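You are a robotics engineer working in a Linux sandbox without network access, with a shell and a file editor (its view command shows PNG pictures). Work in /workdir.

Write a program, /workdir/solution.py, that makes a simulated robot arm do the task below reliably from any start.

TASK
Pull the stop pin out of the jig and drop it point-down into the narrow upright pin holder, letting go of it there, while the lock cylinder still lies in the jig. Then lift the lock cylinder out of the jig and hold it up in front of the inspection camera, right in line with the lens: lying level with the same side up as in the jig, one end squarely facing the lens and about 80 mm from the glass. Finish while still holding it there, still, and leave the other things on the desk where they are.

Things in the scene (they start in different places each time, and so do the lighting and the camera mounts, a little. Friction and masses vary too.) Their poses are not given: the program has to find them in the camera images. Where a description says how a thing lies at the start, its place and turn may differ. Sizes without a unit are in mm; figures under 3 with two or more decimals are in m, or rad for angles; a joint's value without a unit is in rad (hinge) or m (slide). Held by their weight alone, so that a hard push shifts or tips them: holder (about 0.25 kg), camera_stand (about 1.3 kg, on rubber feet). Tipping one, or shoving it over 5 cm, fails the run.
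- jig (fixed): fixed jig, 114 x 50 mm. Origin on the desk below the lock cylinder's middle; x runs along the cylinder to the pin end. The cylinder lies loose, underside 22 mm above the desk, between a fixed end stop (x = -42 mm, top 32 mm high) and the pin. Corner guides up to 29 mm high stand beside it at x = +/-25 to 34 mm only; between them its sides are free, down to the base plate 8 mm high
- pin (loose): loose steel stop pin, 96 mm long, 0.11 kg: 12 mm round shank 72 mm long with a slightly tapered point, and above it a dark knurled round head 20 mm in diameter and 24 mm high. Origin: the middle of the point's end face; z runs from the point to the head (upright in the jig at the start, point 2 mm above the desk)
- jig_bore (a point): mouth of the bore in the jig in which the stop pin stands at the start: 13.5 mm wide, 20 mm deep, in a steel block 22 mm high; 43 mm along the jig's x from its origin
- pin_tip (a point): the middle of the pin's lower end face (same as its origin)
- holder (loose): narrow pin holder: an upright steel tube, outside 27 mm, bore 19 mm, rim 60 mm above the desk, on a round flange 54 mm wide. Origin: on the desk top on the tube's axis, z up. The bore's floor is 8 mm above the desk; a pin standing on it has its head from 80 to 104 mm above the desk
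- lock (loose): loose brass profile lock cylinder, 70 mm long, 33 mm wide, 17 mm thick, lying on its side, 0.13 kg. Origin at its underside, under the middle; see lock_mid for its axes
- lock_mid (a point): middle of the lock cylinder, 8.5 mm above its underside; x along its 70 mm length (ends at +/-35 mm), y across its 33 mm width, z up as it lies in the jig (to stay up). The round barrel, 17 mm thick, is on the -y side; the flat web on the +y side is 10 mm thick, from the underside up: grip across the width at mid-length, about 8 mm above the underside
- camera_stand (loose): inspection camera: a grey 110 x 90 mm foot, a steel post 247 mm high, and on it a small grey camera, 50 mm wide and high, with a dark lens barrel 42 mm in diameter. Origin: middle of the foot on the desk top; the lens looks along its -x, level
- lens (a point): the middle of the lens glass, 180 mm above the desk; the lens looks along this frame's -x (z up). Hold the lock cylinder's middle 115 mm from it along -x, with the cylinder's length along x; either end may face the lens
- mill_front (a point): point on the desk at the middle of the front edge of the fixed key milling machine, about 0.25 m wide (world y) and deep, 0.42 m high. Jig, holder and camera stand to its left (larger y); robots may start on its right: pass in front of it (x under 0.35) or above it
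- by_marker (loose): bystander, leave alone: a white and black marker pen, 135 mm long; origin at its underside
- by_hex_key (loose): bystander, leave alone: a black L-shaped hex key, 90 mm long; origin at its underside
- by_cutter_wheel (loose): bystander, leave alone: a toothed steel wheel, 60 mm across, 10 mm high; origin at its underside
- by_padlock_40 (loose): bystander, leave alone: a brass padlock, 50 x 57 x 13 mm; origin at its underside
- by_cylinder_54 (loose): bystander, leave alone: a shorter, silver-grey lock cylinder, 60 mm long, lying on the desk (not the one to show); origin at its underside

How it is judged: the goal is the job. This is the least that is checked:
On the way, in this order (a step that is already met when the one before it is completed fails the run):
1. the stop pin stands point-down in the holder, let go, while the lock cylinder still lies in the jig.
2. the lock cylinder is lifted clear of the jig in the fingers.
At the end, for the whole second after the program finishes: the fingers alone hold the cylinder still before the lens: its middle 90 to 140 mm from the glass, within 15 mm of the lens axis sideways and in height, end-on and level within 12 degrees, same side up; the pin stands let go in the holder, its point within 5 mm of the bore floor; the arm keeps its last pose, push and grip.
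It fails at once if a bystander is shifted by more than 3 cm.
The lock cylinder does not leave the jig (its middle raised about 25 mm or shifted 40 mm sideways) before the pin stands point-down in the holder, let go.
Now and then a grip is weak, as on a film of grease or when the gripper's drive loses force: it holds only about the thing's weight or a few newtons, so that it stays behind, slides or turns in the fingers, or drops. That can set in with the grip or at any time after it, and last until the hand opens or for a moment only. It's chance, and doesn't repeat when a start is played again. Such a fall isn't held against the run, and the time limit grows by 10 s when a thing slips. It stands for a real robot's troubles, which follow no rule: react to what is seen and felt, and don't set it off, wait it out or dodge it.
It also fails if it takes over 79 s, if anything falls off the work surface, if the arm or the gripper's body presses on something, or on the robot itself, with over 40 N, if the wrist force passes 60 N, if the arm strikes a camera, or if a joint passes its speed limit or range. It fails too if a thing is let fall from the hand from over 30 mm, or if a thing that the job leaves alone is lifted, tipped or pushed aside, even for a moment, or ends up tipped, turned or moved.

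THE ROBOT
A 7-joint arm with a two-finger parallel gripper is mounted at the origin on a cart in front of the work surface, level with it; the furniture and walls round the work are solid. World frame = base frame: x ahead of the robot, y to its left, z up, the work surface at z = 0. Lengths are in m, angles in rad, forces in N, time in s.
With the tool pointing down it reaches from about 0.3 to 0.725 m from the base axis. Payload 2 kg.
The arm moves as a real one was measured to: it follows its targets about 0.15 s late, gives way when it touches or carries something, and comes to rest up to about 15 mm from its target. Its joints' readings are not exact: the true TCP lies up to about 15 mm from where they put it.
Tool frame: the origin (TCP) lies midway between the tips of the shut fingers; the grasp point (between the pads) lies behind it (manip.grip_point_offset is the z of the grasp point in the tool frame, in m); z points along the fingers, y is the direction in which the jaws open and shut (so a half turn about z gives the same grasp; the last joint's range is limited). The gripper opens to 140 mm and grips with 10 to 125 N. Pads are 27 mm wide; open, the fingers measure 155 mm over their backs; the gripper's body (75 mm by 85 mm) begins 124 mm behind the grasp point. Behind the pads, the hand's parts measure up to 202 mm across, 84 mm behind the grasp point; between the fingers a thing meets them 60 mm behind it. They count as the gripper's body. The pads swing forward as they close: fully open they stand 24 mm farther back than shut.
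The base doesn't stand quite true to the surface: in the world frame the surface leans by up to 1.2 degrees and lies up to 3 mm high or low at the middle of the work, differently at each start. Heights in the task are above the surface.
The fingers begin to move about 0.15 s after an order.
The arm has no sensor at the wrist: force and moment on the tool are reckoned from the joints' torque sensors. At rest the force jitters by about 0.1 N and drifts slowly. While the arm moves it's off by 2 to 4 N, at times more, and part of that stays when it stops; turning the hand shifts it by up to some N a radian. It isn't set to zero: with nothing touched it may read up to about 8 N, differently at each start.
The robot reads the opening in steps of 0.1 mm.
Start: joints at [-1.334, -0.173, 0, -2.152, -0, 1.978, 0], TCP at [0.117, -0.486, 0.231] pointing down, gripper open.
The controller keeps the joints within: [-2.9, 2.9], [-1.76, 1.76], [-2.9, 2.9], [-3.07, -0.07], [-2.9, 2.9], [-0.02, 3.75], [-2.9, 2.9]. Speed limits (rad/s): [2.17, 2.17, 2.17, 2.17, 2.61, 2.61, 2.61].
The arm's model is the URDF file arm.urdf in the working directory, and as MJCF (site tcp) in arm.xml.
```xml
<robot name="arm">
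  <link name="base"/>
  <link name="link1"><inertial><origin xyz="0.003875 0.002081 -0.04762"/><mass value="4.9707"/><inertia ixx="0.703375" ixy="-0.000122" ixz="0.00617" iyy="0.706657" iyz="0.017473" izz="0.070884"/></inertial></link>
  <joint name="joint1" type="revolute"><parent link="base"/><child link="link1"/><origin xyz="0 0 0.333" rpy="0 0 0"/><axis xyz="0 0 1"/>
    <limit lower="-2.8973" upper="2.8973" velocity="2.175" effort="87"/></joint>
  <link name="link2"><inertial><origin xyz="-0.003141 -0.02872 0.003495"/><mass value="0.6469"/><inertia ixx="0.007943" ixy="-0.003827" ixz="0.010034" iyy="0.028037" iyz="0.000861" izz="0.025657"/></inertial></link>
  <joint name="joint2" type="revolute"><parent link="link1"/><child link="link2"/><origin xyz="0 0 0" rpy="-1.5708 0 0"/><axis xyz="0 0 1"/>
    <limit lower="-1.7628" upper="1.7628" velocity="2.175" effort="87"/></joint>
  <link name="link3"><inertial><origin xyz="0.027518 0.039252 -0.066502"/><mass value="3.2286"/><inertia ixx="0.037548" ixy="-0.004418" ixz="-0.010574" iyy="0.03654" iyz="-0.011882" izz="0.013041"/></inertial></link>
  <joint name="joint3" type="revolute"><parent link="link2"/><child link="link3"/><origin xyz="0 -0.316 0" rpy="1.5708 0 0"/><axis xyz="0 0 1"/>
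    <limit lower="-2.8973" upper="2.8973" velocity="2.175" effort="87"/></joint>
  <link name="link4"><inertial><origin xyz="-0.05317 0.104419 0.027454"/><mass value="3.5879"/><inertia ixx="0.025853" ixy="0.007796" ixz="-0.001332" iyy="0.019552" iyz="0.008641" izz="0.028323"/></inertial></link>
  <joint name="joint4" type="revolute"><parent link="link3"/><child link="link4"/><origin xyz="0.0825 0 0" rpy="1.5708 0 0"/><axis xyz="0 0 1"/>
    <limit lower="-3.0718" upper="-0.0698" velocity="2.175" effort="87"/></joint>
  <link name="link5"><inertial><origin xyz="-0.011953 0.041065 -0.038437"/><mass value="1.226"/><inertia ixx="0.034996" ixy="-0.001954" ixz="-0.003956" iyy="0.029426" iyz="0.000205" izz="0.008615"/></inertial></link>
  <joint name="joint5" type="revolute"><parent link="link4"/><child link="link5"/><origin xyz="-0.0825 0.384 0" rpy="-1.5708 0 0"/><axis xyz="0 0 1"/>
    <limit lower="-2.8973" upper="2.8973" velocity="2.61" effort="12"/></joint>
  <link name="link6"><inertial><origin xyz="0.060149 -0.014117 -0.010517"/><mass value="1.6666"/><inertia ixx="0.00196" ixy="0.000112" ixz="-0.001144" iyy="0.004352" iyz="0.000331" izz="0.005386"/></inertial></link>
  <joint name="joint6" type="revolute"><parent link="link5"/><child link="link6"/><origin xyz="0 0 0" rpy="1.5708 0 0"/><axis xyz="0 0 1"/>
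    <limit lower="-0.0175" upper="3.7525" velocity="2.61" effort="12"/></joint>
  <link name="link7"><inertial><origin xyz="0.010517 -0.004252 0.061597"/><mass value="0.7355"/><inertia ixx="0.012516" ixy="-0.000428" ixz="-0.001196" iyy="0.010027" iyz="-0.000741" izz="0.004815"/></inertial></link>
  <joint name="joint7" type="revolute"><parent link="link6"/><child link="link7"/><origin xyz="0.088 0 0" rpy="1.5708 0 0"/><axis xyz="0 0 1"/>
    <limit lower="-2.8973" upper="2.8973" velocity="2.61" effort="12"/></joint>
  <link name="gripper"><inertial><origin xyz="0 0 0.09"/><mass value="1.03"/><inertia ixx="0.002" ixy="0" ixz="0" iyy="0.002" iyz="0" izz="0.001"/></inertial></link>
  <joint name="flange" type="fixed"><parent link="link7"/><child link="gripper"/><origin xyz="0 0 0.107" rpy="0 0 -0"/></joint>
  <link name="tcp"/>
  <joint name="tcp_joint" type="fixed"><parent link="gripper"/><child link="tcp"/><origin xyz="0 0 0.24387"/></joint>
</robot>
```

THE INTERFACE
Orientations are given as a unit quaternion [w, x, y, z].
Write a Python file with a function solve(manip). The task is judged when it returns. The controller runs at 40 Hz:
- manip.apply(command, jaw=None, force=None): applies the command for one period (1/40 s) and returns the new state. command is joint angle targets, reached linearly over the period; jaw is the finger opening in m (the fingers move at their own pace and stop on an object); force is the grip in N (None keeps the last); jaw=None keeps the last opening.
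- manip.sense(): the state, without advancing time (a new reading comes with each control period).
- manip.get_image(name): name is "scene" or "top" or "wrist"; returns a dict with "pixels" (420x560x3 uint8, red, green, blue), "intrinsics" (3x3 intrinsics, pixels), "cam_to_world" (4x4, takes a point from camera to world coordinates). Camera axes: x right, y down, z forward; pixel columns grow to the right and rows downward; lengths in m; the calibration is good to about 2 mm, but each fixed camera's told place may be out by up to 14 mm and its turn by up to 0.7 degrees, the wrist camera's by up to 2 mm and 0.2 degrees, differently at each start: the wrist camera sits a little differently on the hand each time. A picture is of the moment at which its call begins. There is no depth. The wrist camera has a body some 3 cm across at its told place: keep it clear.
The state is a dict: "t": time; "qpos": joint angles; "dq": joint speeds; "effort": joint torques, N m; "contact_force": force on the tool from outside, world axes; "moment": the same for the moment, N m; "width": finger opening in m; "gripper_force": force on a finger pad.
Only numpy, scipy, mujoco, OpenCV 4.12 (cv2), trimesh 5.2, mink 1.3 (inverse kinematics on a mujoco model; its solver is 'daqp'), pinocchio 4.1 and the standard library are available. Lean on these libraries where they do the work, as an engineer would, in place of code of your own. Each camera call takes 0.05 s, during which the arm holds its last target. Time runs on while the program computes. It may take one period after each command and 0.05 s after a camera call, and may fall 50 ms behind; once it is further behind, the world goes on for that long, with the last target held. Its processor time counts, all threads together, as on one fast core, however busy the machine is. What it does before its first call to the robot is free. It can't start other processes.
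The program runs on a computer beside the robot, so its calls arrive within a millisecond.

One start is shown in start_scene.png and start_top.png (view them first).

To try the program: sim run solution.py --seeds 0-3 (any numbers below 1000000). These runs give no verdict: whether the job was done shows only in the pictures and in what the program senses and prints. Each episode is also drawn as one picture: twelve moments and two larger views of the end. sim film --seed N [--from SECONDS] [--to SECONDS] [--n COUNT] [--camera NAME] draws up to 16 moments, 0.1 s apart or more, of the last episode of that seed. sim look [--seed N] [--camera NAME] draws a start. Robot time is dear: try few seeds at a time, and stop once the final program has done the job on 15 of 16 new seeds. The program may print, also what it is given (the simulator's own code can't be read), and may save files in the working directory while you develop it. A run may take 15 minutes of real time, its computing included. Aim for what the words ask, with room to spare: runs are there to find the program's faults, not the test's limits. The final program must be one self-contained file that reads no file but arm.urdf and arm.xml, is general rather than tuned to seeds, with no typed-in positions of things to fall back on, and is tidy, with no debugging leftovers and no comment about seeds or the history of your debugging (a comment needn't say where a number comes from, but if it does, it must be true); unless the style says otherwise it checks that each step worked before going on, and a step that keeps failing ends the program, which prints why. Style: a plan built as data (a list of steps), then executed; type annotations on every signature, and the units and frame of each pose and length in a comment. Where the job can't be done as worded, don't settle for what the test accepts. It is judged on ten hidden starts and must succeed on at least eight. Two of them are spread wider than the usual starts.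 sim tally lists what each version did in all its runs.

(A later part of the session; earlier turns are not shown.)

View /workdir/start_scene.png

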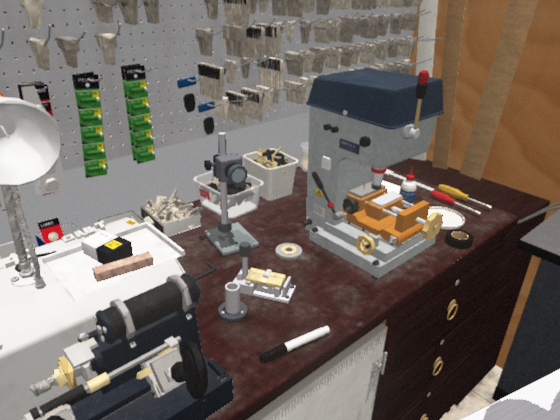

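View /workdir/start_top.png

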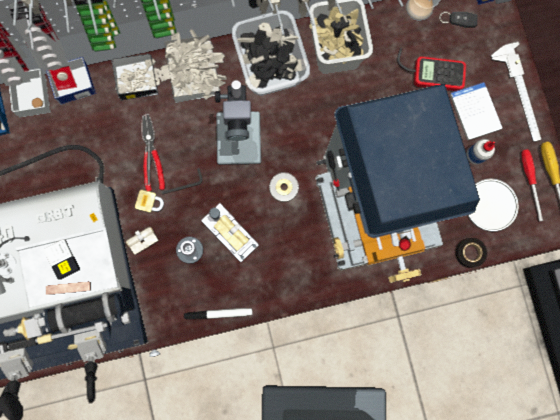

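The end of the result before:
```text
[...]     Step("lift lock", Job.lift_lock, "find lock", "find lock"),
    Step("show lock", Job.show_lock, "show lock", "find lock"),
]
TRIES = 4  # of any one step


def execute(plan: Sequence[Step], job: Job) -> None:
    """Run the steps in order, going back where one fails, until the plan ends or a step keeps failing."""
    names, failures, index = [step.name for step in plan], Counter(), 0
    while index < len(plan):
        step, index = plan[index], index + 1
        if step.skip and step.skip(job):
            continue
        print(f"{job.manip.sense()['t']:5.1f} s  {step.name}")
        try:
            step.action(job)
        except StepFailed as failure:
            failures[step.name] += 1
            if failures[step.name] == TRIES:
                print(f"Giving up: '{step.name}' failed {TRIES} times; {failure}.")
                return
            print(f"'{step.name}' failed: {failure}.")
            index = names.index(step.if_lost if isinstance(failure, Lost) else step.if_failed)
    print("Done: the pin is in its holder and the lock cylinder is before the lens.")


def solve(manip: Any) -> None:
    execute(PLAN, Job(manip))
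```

```bash
cd /workdir && sed -n 1,480p solution.py
```

```bash
cd /workdir && sed -n 481,900p solution.py
```

```bash
cd /workdir && sed -n 901,1400p solution.py; sim tally
```

```text
"""Move the stop pin from the jig into its holder, then show the lock cylinder to the inspection camera.

Conventions, unless a comment says otherwise: lengths in m, angles in rad, forces in N, time in s.
A Pose is a 4x4 matrix that takes points from a thing's own frame (as in the task text) to the
world frame (the robot's base: x ahead, y left, z up). "Tool frame" has its origin at the TCP.
Image positions and lengths are in pixels (px), as (column, row).
"""
from __future__ import annotations

import itertools
from collections import Counter, deque
from typing import Any, Callable, Iterable, NamedTuple, Sequence

import cv2
import mink
import mujoco
import numpy as np
from scipy.interpolate import CubicSpline
from scipy.spatial.transform import Rotation

cv2.setNumThreads(1)

Array = np.ndarray
Pose = np.ndarray
UP = np.array([0.0, 0.0, 1.0])  # world frame


class StepFailed(Exception):
    """A step did not have its effect; the message says what was seen or felt instead."""


class Lost(StepFailed):
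    """The pin or the lock cylinder is not where it was thought to be, and the fingers are empty."""


# ------------------------------------------------------------------------------------ geometry

def pose(position: Sequence[float] = (0, 0, 0), yaw: float = 0.0, pitch: float = 0.0, roll: float = 0.0) -> Pose:
    """Pose from a position (m) and turns (rad) about z, the new y and the new x, in the caller's frame."""
    out = np.eye(4)
    out[:3, :3] = Rotation.from_euler("ZYX", [yaw, pitch, roll]).as_matrix()
    out[:3, 3] = position
    return out


def moved(frame: Pose, shift: Sequence[float], turn: Sequence[float] = (0, 0, 0)) -> Pose:
    """`frame` shifted (m) and turned about its own origin (rotation vector, rad), both along its parent's axes."""
    out = frame.copy()
    out[:3, :3] = cv2.Rodrigues(np.asarray(turn, float))[0] @ frame[:3, :3]
    out[:3, 3] += shift
    return out


def carry(frame: Pose, points: Sequence[float] | Array) -> Array:
    """Points (m) taken from `frame` to its parent frame."""
    return np.asarray(points) @ frame[:3, :3].T + frame[:3, 3]


def turn_between(start: Pose, end: Pose) -> Array:
    """Rotation vector (rad, parent axes) that turns `start` into `end`."""
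    return Rotation.from_matrix(end[:3, :3] @ start[:3, :3].T).as_rotvec()


def heading(direction: Array) -> float:
    """Angle (rad) of a direction about z, from x."""
    return float(np.arctan2(direction[1], direction[0]))


def unit(vectors: Array) -> Array:
    return vectors / (np.linalg.norm(vectors, axis=-1, keepdims=True) + 1e-12)


# -------------------------------------------------------------------------------------- shapes

class Box(NamedTuple):
    """Box between two corners (mm, the thing's frame); the edges of its top face are looked for."""
    low: tuple[float, float, float]
    high: tuple[float, float, float]


class Rod(NamedTuple):
    """Round bar between the middles of its two ends, and its radius (mm, the thing's frame)."""
    start: tuple[float, float, float]
    end: tuple[float, float, float]
    radius: float


class Shape:
    """A thing made of boxes and rods, which can tell which of its edges an eye sees."""

    def __init__(self, parts: Sequence[Box | Rod], spacing: float, brass: bool = False) -> None:
        """`spacing`: m between edge samples. A `brass` thing is known by its yellow silhouette alone."""
        self.brass, self.spacing = brass, spacing
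        self.rods: list[tuple[Array, Array, float]] = []  # points on the axis, direction, radius (m, own frame)
        points, tangents = [], []
        spec = mujoco.MjSpec()
        for part in parts:
            a, b = np.array(part[0]) / 1000, np.array(part[1]) / 1000  # m, own frame
            if isinstance(part, Box):
                spec.worldbody.add_geom(type=mujoco.mjtGeom.mjGEOM_BOX, pos=(a + b) / 2, size=(b - a) / 2)
                corners = np.array([[a[0], a[1], b[2]], [b[0], a[1], b[2]], b, [a[0], b[1], b[2]]])
                for p, q in zip(corners, np.roll(corners, 1, axis=0)):
                    points.append(self._along(p, q))
                    tangents.append(np.tile(unit(q - p), (len(points[-1]), 1)))
                continue
            radius, axis = part.radius / 1000, unit(b - a)
            spec.worldbody.add_geom(type=mujoco.mjtGeom.mjGEOM_CYLINDER, fromto=np.r_[a, b], size=[radius, 0, 0])
            angles = np.linspace(0, 2 * np.pi, int(2 * np.pi * radius / spacing), endpoint=False)
            spokes = Rotation.from_rotvec(np.outer(angles, axis)).apply(np.roll(axis, 1))
            slender = np.linalg.norm(b - a) > 0.4 * radius  # a flat disc shows only the rim of its `end`
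            for middle in (a, b) if slender else (b,):
                points.append(middle + radius * spokes)
                tangents.append(np.cross(axis, spokes))
            if slender:
                self.rods.append((self._along(a, b), axis, radius))
        self.points, self.tangents = np.vstack(points), np.vstack(tangents)
        self.model = spec.compile()
        self.data = mujoco.MjData(self.model)
        mujoco.mj_forward(self.model, self.data)

    def _along(self, a: Array, b: Array) -> Array:
        count = max(1, round(np.linalg.norm(b - a) / self.spacing))
        return a + np.outer((np.arange(count) + 0.5) / count, b - a)

    def _depths(self, eye: Array, points: Array) -> Array:
        """Distance (m) from `eye` towards each point (own frame) to the shape; inf where the ray misses."""
        geoms, depths = np.zeros(len(points), np.int32), np.zeros(len(points))
        mujoco.mj_multiRay(self.model, self.data, eye, unit(points - eye).ravel(), None, True, -1,
                           geoms, depths, None, len(points), 10.0)
        return np.where(geoms < 0, np.inf, depths)

    def edges(self, eye: Array) -> tuple[Array, Array]:
        """Points and tangents of the edges seen from `eye` (all m, own frame)."""
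        points, tangents = [self.points], [self.tangents]
        for spine, axis, radius in self.rods:
            side = radius * unit(np.cross(axis, spine[0] - eye))
            points += [spine + side, spine - side]
            tangents.append(np.tile(axis, (2 * len(spine), 1)))
        points, tangents = np.vstack(points), np.vstack(tangents)
        seen = self._depths(eye, points) > np.linalg.norm(points - eye, axis=1) - 0.001
        aside = 0.0006 * unit(np.cross(tangents, points - eye))  # m
        beyond = np.maximum(self._depths(eye, points + aside), self._depths(eye, points - aside))
        keep = np.isinf(beyond) if self.brass else seen | (beyond > np.linalg.norm(points - eye, axis=1) + 0.005)
        return points[keep], tangents[keep]


def shifted(parts: Sequence[Box | Rod], offset: Sequence[float]) -> list[Box | Rod]:
    """The parts moved by `offset` (mm, their own frame)."""
    return [type(p)(tuple(np.add(p[0], offset)), tuple(np.add(p[1], offset)), *p[2:]) for p in parts]


# Parts in mm, in each thing's frame as the task text gives it (for the lock cylinder: lock_mid).
PIN_PARTS = [Rod((0, 0, 1), (0, 0, 72), 6), Rod((0, 0, 72), (0, 0, 96), 10)]
LOCK_PARTS = [Rod((-35, -8, 0), (35, -8, 0), 8.5), Rod((-35, 11.5, -2), (35, 11.5, -2), 5),
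              Box((-35, -8, -7), (35, 11.5, 3)), Box((-35, -8, -7), (35, 11.5, -6.9))]
JIG_PARTS = [Box((-54, -25, 0), (60, 25, 8)), Box((22, -25, 8), (60, 25, 22))]
HOLDER_PARTS = [Rod((0, 0, 0), (0, 0, 8), 26.5), Rod((0, 0, 8), (0, 0, 60), 13.5), Rod((0, 0, 59), (0, 0, 60.1), 9.5)]
STAND_PARTS = [Box((-54, -44, 0), (54, 44, 12)), Rod((39, 0, 25), (39, 0, 247), 8),
               Box((-10.5, -24.5, 155), (22, 24.5, 205)), Rod((-10.5, 0, 180), (-28.5, 0, 180), 18),
               Rod((-28.5, 0, 180), (-40, 0, 180), 21), Rod((-39, 0, 180), (-40.5, 0, 180), 16)]
# The mill's frame: on the desk under the middle of its hood, x towards its back, y to the work side.
HOOD_PARTS = [Box((-112, -93, 300), (108, 93, 305)), Box((-96, -80, 305), (96, 80, 365))]

PIN = Shape(PIN_PARTS, 0.002)
PIN_HEAD = Shape(PIN_PARTS[1:], 0.002)
LOCK = Shape(LOCK_PARTS, 0.002, brass=True)
JIG = Shape(JIG_PARTS + shifted(LOCK_PARTS[:3], (0, 0, 30.5)), 0.004)
JIG_WITH_PIN = Shape(JIG_PARTS + shifted(LOCK_PARTS[:3], (0, 0, 30.5)) + shifted(PIN_PARTS, (43, 0, 2)), 0.004)
HOLDER = Shape(HOLDER_PARTS, 0.0025)
STAND = Shape(STAND_PARTS, 0.005)
HOOD = Shape(HOOD_PARTS, 0.008)

# Room that the arm keeps out of (mm, in the named thing's frame).
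KEEP_OUT = {
    "mill": HOOD_PARTS + [
        Box((-105, -88, 0), (108, 88, 340)),  # column, head with its knobs, and the hood's slope
        Box((-150, -115, 0), (108, 118, 85)),  # base and hand wheel
        Box((-195, -60, 0), (80, 105, 170)),  # vice and side lever
        Box((-162, 25, 290), (-95, 76, 428)),  # feed lever
        Box((-205, 512, 0), (125, 900, 30)),  # the machine on the work area's other side: base
        Box((-205, 528, 0), (125, 900, 170)),  # and body
    ],
    "stand": [Box((-55, -45, 0), (55, 45, 12)), Box((25, -14, 0), (53, 14, 247)), Box((-41, -25, 155), (55, 40, 205))],
    "holder": [Box((-27, -27, 0), (27, 27, 8)), Box((-14, -14, 0), (14, 14, 60))],
    "jig": [Box((-54, -25, 0), (60, 25, 39))],
}

PIN_IN_JIG = pose((0.043, 0, 0.002))  # jig frame
PIN_IN_HOLDER = pose((0, 0, 0.008))  # holder frame
RIM_HEIGHT = 0.060  # m, holder frame
PIN_CARRY_HEIGHT = 0.085  # m, holder frame: of the pin's point
LOCK_IN_JIG = pose((0, 0, 0.0305))  # jig frame
LENS = pose((-0.040, 0, 0.180))  # stand frame
ON_SHOW = LENS @ pose((-0.115, 0, 0))  # stand frame: the lock cylinder with its end 80 mm from the glass


# -------------------------------------------------------------------------------------- vision

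class Match(NamedTuple):
    pose: Pose  # world frame
    score: float  # how well the picture shows the shape's edges there, 0 to 1
    information: Array = np.zeros((6, 6))  # inverse covariance of shift (m) and turn (rad), world axes


class View:
    """One calibrated picture, in which shapes are found by their edges."""

    DIRECTIONS = 12  # edge directions told apart over half a turn
    GLARE = 0.5  # px, between white and black
    BLACK = 34  # brightness that the hand's parts stay under
    BORDER = 64  # px of blank margin round the edge maps: the widest search window
    # Red, green and blue to brightness, redness and yellowness.
    OPPONENTS = np.float32([[0.33, 0.34, 0.33], [1.5, -1.5, 0.0], [0.0, 1.0, -1.0]])

    def __init__(self, image: dict[str, Array], camera: Pose, blockers: Sequence[Array] = ()) -> None:
        """`camera`: world frame. `blockers`: corners (m, world frame) of bodies within which black is the hand."""
        self.camera = camera
        self.intrinsics = image["intrinsics"]
        self.colours = cv2.GaussianBlur(cv2.transform(np.float32(image["pixels"]), self.OPPONENTS), (0, 0), 0.7)
        self.slopes = [cv2.Sobel(self.colours, -1, dx, 1 - dx, scale=1 / 8) for dx in (1, 0)]  # per px
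        self.free = np.ones(self.colours.shape[:2], np.uint8)
        for corners in blockers:
            cv2.fillConvexPoly(self.free, cv2.convexHull(np.int32(np.round(self.project(corners)))), 0)
        self.free = cv2.erode(self.free | (self.colours[..., 0] > self.BLACK), np.ones((5, 5), np.uint8))
        self._maps: dict[bool, Array] = {}

    def keep_changes(self, earlier: View) -> None:
        """From now on ignore whatever looks as it did in an earlier picture from the same place."""
        changed = np.uint8(np.linalg.norm(self.colours - earlier.colours, axis=2) > 22)
        changed = cv2.morphologyEx(changed, cv2.MORPH_OPEN, np.ones((2, 2), np.uint8))
        self.free &= cv2.dilate(changed, np.ones((7, 7), np.uint8))
        self._maps.clear()

    def project(self, points: Array) -> Array:
        """World points (m) to image positions (px)."""
        rays = (points - self.camera[:3, 3]) @ self.camera[:3, :3] @ self.intrinsics.T
        return rays[..., :2] / np.maximum(rays[..., 2:], 1e-3)

    def at_height(self, pixel: Array, height: float) -> Array:
        """World point (m) seen at `pixel` whose world z is `height` (m)."""
        ray = self.camera[:3, :3] @ np.linalg.solve(self.intrinsics, np.r_[pixel, 1.0])
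        return self.camera[:3, 3] + ray * (height - self.camera[2, 3]) / ray[2]

    @staticmethod
    def sample(layer: Array, pixels: Array) -> Array:
        """Values of an image at a two-dimensional array of positions (px); 0 outside it."""
        return cv2.remap(layer, np.float32(pixels), None, cv2.INTER_LINEAR)

    def outline(self, shape: Shape, at: Pose) -> tuple[Array, Array, Array, Array]:
        """Edge samples of a shape: world points (m), positions (px), image normals, lengths (px)."""
        points, tangents = shape.edges((self.camera[:3, 3] - at[:3, 3]) @ at[:3, :3])
        world = carry(at, points)
        pixels = self.project(world)
        along = self.project(carry(at, points + shape.spacing * tangents)) - pixels
        return world, pixels, unit(along)[:, ::-1] * [1, -1], np.linalg.norm(along, axis=1)

    @staticmethod
    def _edgeness(across: Array, along: Array) -> Array:
        """From squared colour slopes across and along a line: 1 on a clear edge, 0 on plain ground."""
        return (across - along) / (across + 3 * along + 16.0)

    def _squared_slope(self, shape: Shape, pixels: Array, normals: Array) -> Array:
        slope = sum(self.sample(self.slopes[i], pixels) * normals[:, i, None, None] for i in (0, 1))
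        return slope[..., 2] ** 2 if shape.brass else np.sum(slope ** 2, axis=-1)

    def _edge_maps(self, brass: bool) -> Array:
        if brass not in self._maps:
            dx, dy = (s[..., 2:] if brass else s for s in self.slopes)
            xx, xy, yy = (np.einsum("ijk,ijk->ij", a, b) * self.free for a, b in ((dx, dx), (dx, dy), (dy, dy)))
            maps = []
            for angle in np.arange(self.DIRECTIONS) * np.pi / self.DIRECTIONS:
                c, s = float(np.cos(angle)), float(np.sin(angle))
                across = c * c * xx + 2 * c * s * xy + s * s * yy
                maps.append(np.pad(self._edgeness(across, xx + yy - across), 2 * self.BORDER))
            self._maps[brass] = np.stack(maps)
        return self._maps[brass]

    def support(self, shape: Shape, at: Pose) -> Array:
        """Lengths (px) of the shape's outline at a world pose: on edges of the picture, not hidden, and in all."""
        _, pixels, normals, lengths = self.outline(shape, at)
        shown = lengths * self.sample(self.free, pixels[:, None])[:, 0]
        across, along = (self._squared_slope(shape, pixels[:, None], n)[:, 0]
                         for n in (normals, normals[:, ::-1] * [1, -1]))
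        return np.array([shown @ self._edgeness(across, along), shown.sum(), lengths.sum()])

    def yellowness(self, points: Array) -> Array:
        """Green less blue (0 to 255) at each of these points (m, world frame)."""
        return self.sample(self.colours, self.project(points)[:, None])[:, 0, 2]

    def is_dark_grey(self, points: Array) -> bool:
        """Whether the picture is dark and colourless at most of these points (m, world frame)."""
        brightness, redness, _ = self.sample(self.colours, self.project(points)[:, None])[:, 0].T
        return bool(np.mean((brightness < 190) & (redness <= 0.27 * brightness)) > 0.75)

    def slide(self, shape: Shape, guess: Pose, window: int) -> Match:
        """The best level shift of a world pose within `window` px."""
        _, pixels, normals, lengths = self.outline(shape, guess)
        maps = np.lib.stride_tricks.sliding_window_view(self._edge_maps(shape.brass), (2 * window + 1,) * 2, (1, 2))
        way = np.int32(np.round(np.arctan2(normals[:, 1], normals[:, 0]) * self.DIRECTIONS / np.pi)) % self.DIRECTIONS
        corner = np.clip(np.round(pixels) + 2 * self.BORDER - window, 0, np.array(maps.shape[2:0:-1]) - 1).astype(int)
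        votes = np.einsum("n,nij->ij", np.float32(lengths / lengths.sum()), maps[way, corner[:, 1], corner[:, 0]])
        _, best, _, place = cv2.minMaxLoc(votes)
        middle = carry(guess, shape.points.mean(axis=0))  # m, world frame
        return Match(moved(guess, self.at_height(self.project(middle) + place - window, middle[2]) - middle), best)

    def pull(self, shape: Shape, at: Pose, trust: float) -> tuple[Array, Array]:
        """Normal equations for the shift (m) and turn (rad, world axes) that put the shape on edges within `trust` px."""
        world, pixels, normals, lengths = self.outline(shape, at)
        steps = np.arange(-5.0, 5.1, 0.5)  # px along the normals
        lines = pixels[:, None] + steps[:, None] * normals[:, None]
        slope = np.sqrt(self._squared_slope(shape, lines, normals))
        before, here, after = slope[:, :-4], slope[:, 2:-2], slope[:, 4:]
        peaks = (here >= slope[:, 1:-3]) & (here >= slope[:, 3:-1]) & (self.sample(self.free, lines)[:, 2:-2] > 0)
        merit = peaks * here ** 2 / (here ** 2 + 25.0) * np.exp(-0.5 * (steps[2:-2] / (1.5 * trust)) ** 2)
        pick = np.arange(len(merit)), merit.argmax(axis=1)
        bend = np.maximum(2 * here[pick] - before[pick] - after[pick], 1e-3)
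        miss = steps[2:-2][pick[1]] + np.clip((after[pick] - before[pick]) / (2 * bend), -0.5, 0.5)  # px
        if not shape.brass:  # glare pushes an edge towards its darker side
            sides = self.sample(self.colours, pixels[:, None] + (miss[:, None] + [-2, 2])[..., None] * normals[:, None])
            miss -= self.GLARE * (sides[:, 0, 0] - sides[:, 1, 0]) / 255
        motion = np.eye(6)[:, None, :3] + np.cross(np.eye(6)[:, None, 3:], world - at[:3, 3])
        jacobian = np.sum((self.project(world + 1e-5 * motion) - pixels) * normals, axis=-1) / 1e-5
        weighted = jacobian * merit[pick] * lengths * 0.7
        return weighted @ jacobian.T, weighted @ miss

    def find(self, shape: Shape, guesses: Iterable[Pose], window: int, freedom: Array) -> Match:
        """Slide every guess (world frame) within `window` px and fit the best few."""
        slid = sorted((self.slide(shape, guess, window) for guess in guesses), key=lambda m: -m.score)
        return best_fit([self], shape, [self.slide(shape, m.pose, 4).pose for m in slid[:6]], freedom)


def score(views: Sequence[View], shape: Shape, at: Pose) -> float:
    """How well the pictures bear the shape out at a world pose; up to half of it may be hidden."""
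    on_edges, shown, whole = sum(view.support(shape, at) for view in views)
    return float(on_edges / max(shown, whole / 2))


def fit(views: Sequence[View], shape: Shape, guess: Pose, freedom: Array) -> Match:
    """Pull the shape's edges onto those in the pictures.

    Each row of `freedom` is a way in which the world pose `guess` may be off, by one standard
    deviation: a shift (m) and a turn about its origin (rad), along the world's axes.
    """
    amounts, at = np.zeros(len(freedom)), guess
    for trust in (3.0, 2.0, 1.5, 1.0, 1.0, 0.7):  # px
        information, pull = (sum(terms) for terms in zip(*(view.pull(shape, at, trust) for view in views)))
        amounts += np.linalg.solve(freedom @ information @ freedom.T + np.eye(len(amounts)), freedom @ pull - amounts)
        at = moved(guess, *np.split(amounts @ freedom, 2))
    return Match(at, score(views, shape, at), information)


def best_fit(views: Sequence[View], shape: Shape, guesses: Iterable[Pose], freedom: Array) -> Match:
    """The best of the fits that start from the most promising guesses (world frame)."""
    promising = sorted(guesses, key=lambda guess: -score(views, shape, guess))[:5]
    fits = [fit(views, shape, guess, freedom) for guess in promising]
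    return max(fits, key=lambda m: m.score, default=Match(np.eye(4), 0.0))


def loose(level: float, height: float, lean: float, yaw: float) -> Array:
    """Freedom for View.fit: shift along the desk and up (m), lean and turn about world z (rad)."""
    return np.diag([level, level, height, lean, lean, yaw])


# ---------------------------------------------------------------------------------- kinematics

class Kinematics:
    """The arm's model. Joint angles here are true ones (rad), not readings."""

    # Spheres round the arm's links: body, middle (m, that body's frame), radius (m).
    LINK_SPHERES = [
        ("link4", (0, 0, 0), 0.07), ("link4", (-0.08, 0.09, 0), 0.06), ("link5", (0, 0, -0.22), 0.06),
        ("link5", (0, 0.07, -0.11), 0.045), ("link5", (0, 0.07, 0), 0.06), ("link6", (0, 0, 0), 0.056),
        ("link6", (0.085, 0.035, 0), 0.052), ("link6", (0.085, -0.015, 0), 0.052), ("link7", (0, 0, 0.08), 0.048),
        ("link7", (0.04, 0.062, 0.083), 0.02), ("link7", (0.062, 0.04, 0.083), 0.02),
        ("gripper", (0, 0, 0.025), 0.04), ("gripper", (0, 0, 0.065), 0.043), ("gripper", (-0.075, 0.021, 0.018), 0.02),
    ]

    def __init__(self) -> None:
        self.model = mujoco.MjModel.from_xml_path("arm.xml")
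        self.configuration = mink.Configuration(self.model)
        self.reach = mink.FrameTask("tcp", "site", position_cost=1.0, orientation_cost=0.4, lm_damping=0.1)
        self.posture = mink.PostureTask(self.model, np.array([0, 0, 0.004, 0, 0.002, 0, 0]))
        self.posture.set_target(np.zeros(7))
        self.limits = [mink.ConfigurationLimit(self.model, min_distance_from_limits=0.08)]

    def tool(self, joints: Array) -> Pose:
        """The tool frame in the world frame."""
        self.configuration.update(joints)
        site, out = self.configuration.data.site("tcp"), np.eye(4)
        out[:3, :3], out[:3, 3] = site.xmat.reshape(3, 3), site.xpos
        return out

    def flange_jacobians(self, joints: Array) -> tuple[Array, Array]:
        """Shift (m) and turn (rad) of the flange along the world's axes, per rad of each joint."""
        self.configuration.update(joints)
        shift, turn = np.zeros((3, 7)), np.zeros((3, 7))
        mujoco.mj_jacBody(self.model, self.configuration.data, shift, turn, self.model.body("gripper").id)
        return shift, turn

    def solve(self, target: Pose, joints: Array) -> Array:
        """Joint angles near `joints` that put the tool at `target` (world frame)."""
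        self.configuration.update(joints)
        self.reach.set_target(mink.SE3.from_matrix(target))
        for _ in range(12):
            step = mink.solve_ik(self.configuration, [self.reach, self.posture], 1.0, "daqp", 1e-4, limits=self.limits)
            self.configuration.integrate_inplace(step, 1.0)
            error = self.reach.compute_error(self.configuration)
            if np.linalg.norm(error[:3]) < 2e-4 and np.linalg.norm(error[3:]) < 2e-3:
                return self.configuration.q
        raise StepFailed("the pose is out of the arm's reach")

    def line(self, joints: Array, target: Pose) -> Array:
        """Joint angles along a straight move of the TCP to `target` (world frame), the start included."""
        ends = []
        for frame in (self.tool(joints), target):
            yaw, pitch, roll = Rotation.from_matrix(frame[:3, :3] * [1, -1, -1]).as_euler("ZYX")
            bearing = heading(frame[:3, 3])  # the last joint can turn the hand only half a turn from this
            ends.append(np.r_[frame[:3, 3], bearing + (yaw - bearing + np.pi) % (2 * np.pi) - np.pi, pitch, roll])
        count = 2 + int(np.max(np.abs(ends[1] - ends[0]) / [0.04, 0.04, 0.04, 0.25, 0.15, 0.15]))
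        path = [joints]
        for *position, yaw, pitch, roll in np.linspace(*ends, count)[1:]:
            path.append(self.solve(pose(position, yaw, pitch, roll + np.pi), path[-1]))
        return np.array(path)

    def spheres(self, joints: Array, opening: float) -> tuple[Array, Array]:
        """Middles (m, world frame) and radii (m) of spheres round the arm and the hand behind its pads."""
        half = opening / 2  # m
        fingers = [(0, side * y, z) for side in (1, -1) for y, z in  # m, tool frame
                   ((half + 0.015, -0.07), (0.027 + 0.8 * half, -0.10), (0.039 + 0.4 * half, -0.13), (0.046, -0.155))]
        middles = list(carry(self.tool(joints), fingers))
        for name, middle, _ in self.LINK_SPHERES:
            body = self.configuration.data.body(name)
            middles.append(body.xpos + body.xmat.reshape(3, 3) @ middle)
        return np.array(middles), np.array([0.016] * len(fingers) + [s[2] for s in self.LINK_SPHERES])


def hand_down(position: Sequence[float], yaw: float, pitch: float = 0.0) -> Pose:
    """Tool pose (m, rad, the caller's frame) pointing down; a negative pitch swings the fingers towards tool x."""
    return pose(position, yaw, pitch, np.pi)


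def hand_blockers(tool: Pose, opening: float) -> list[Array]:
    """Corners (m, world frame) of bodies that enclose the pads, finger links and palm."""
    half = opening / 2  # m
    pad = [(y, z) for y in (half, half + 0.011) for z in (0.002, -0.08)]  # m, tool frame
    link = [(half, -0.06), (half + 0.04, -0.06), (0.002, -0.16), (0.07, -0.16)]
    palm = [(y, z) for y in (0, 0.04) for z in (-0.143, -0.16)]
    return [carry(tool, [(x, side * y, z) for x in (-depth, depth) for y, z in part])
            for side in (1, -1) for part, depth in ((pad, 0.015), (link, 0.02), (palm, 0.02))]


# --------------------------------------------------------------------------------- calibration

class Estimate:
    """Kalman filter over the joints' reading errors, the cameras' mounting errors, the desk and the things on it."""

    # Standard deviations at the start. Cameras: shift (m) and turn (rad) in the camera's frame. Desk: height (m),
    # pitch and roll (rad) in the world frame. Things: x, y (m) and yaw (rad) in the desk's frame.
    SPREADS = {"joints": [0.015] * 7, "wrist": [0.001] * 3 + [0.002] * 3, "top": [0.008] * 3 + [0.007] * 3,
               "scene": [0.008] * 3 + [0.007] * 3, "desk": [0.002, 0.012, 0.012],
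               "jig": [0.1, 0.1, 0.3], "holder": [0.1, 0.1, 0.3], "stand": [0.1, 0.1, 0.3]}

    def __init__(self, kinematics: Kinematics) -> None:
        self.kinematics = kinematics
        stops = np.cumsum([len(spread) for spread in self.SPREADS.values()])
        self.part = {name: slice(stop - len(spread), stop) for (name, spread), stop in zip(self.SPREADS.items(), stops)}
        self.state = np.zeros(stops[-1])
        self.covariance = np.diag(np.concatenate(list(self.SPREADS.values())) ** 2)

    @property
    def joint_errors(self) -> Array:
        """True joint angles less their readings (rad)."""
        return self.state[self.part["joints"]]

    def put(self, name: str, at: Pose) -> None:
        """Start a thing off at a world pose."""
        self.state[self.part[name]] = at[0, 3], at[1, 3], heading(at[:3, 0])

    def loosen(self, name: str) -> None:
        """Allow that a thing may have been nudged by some 10 mm."""
```

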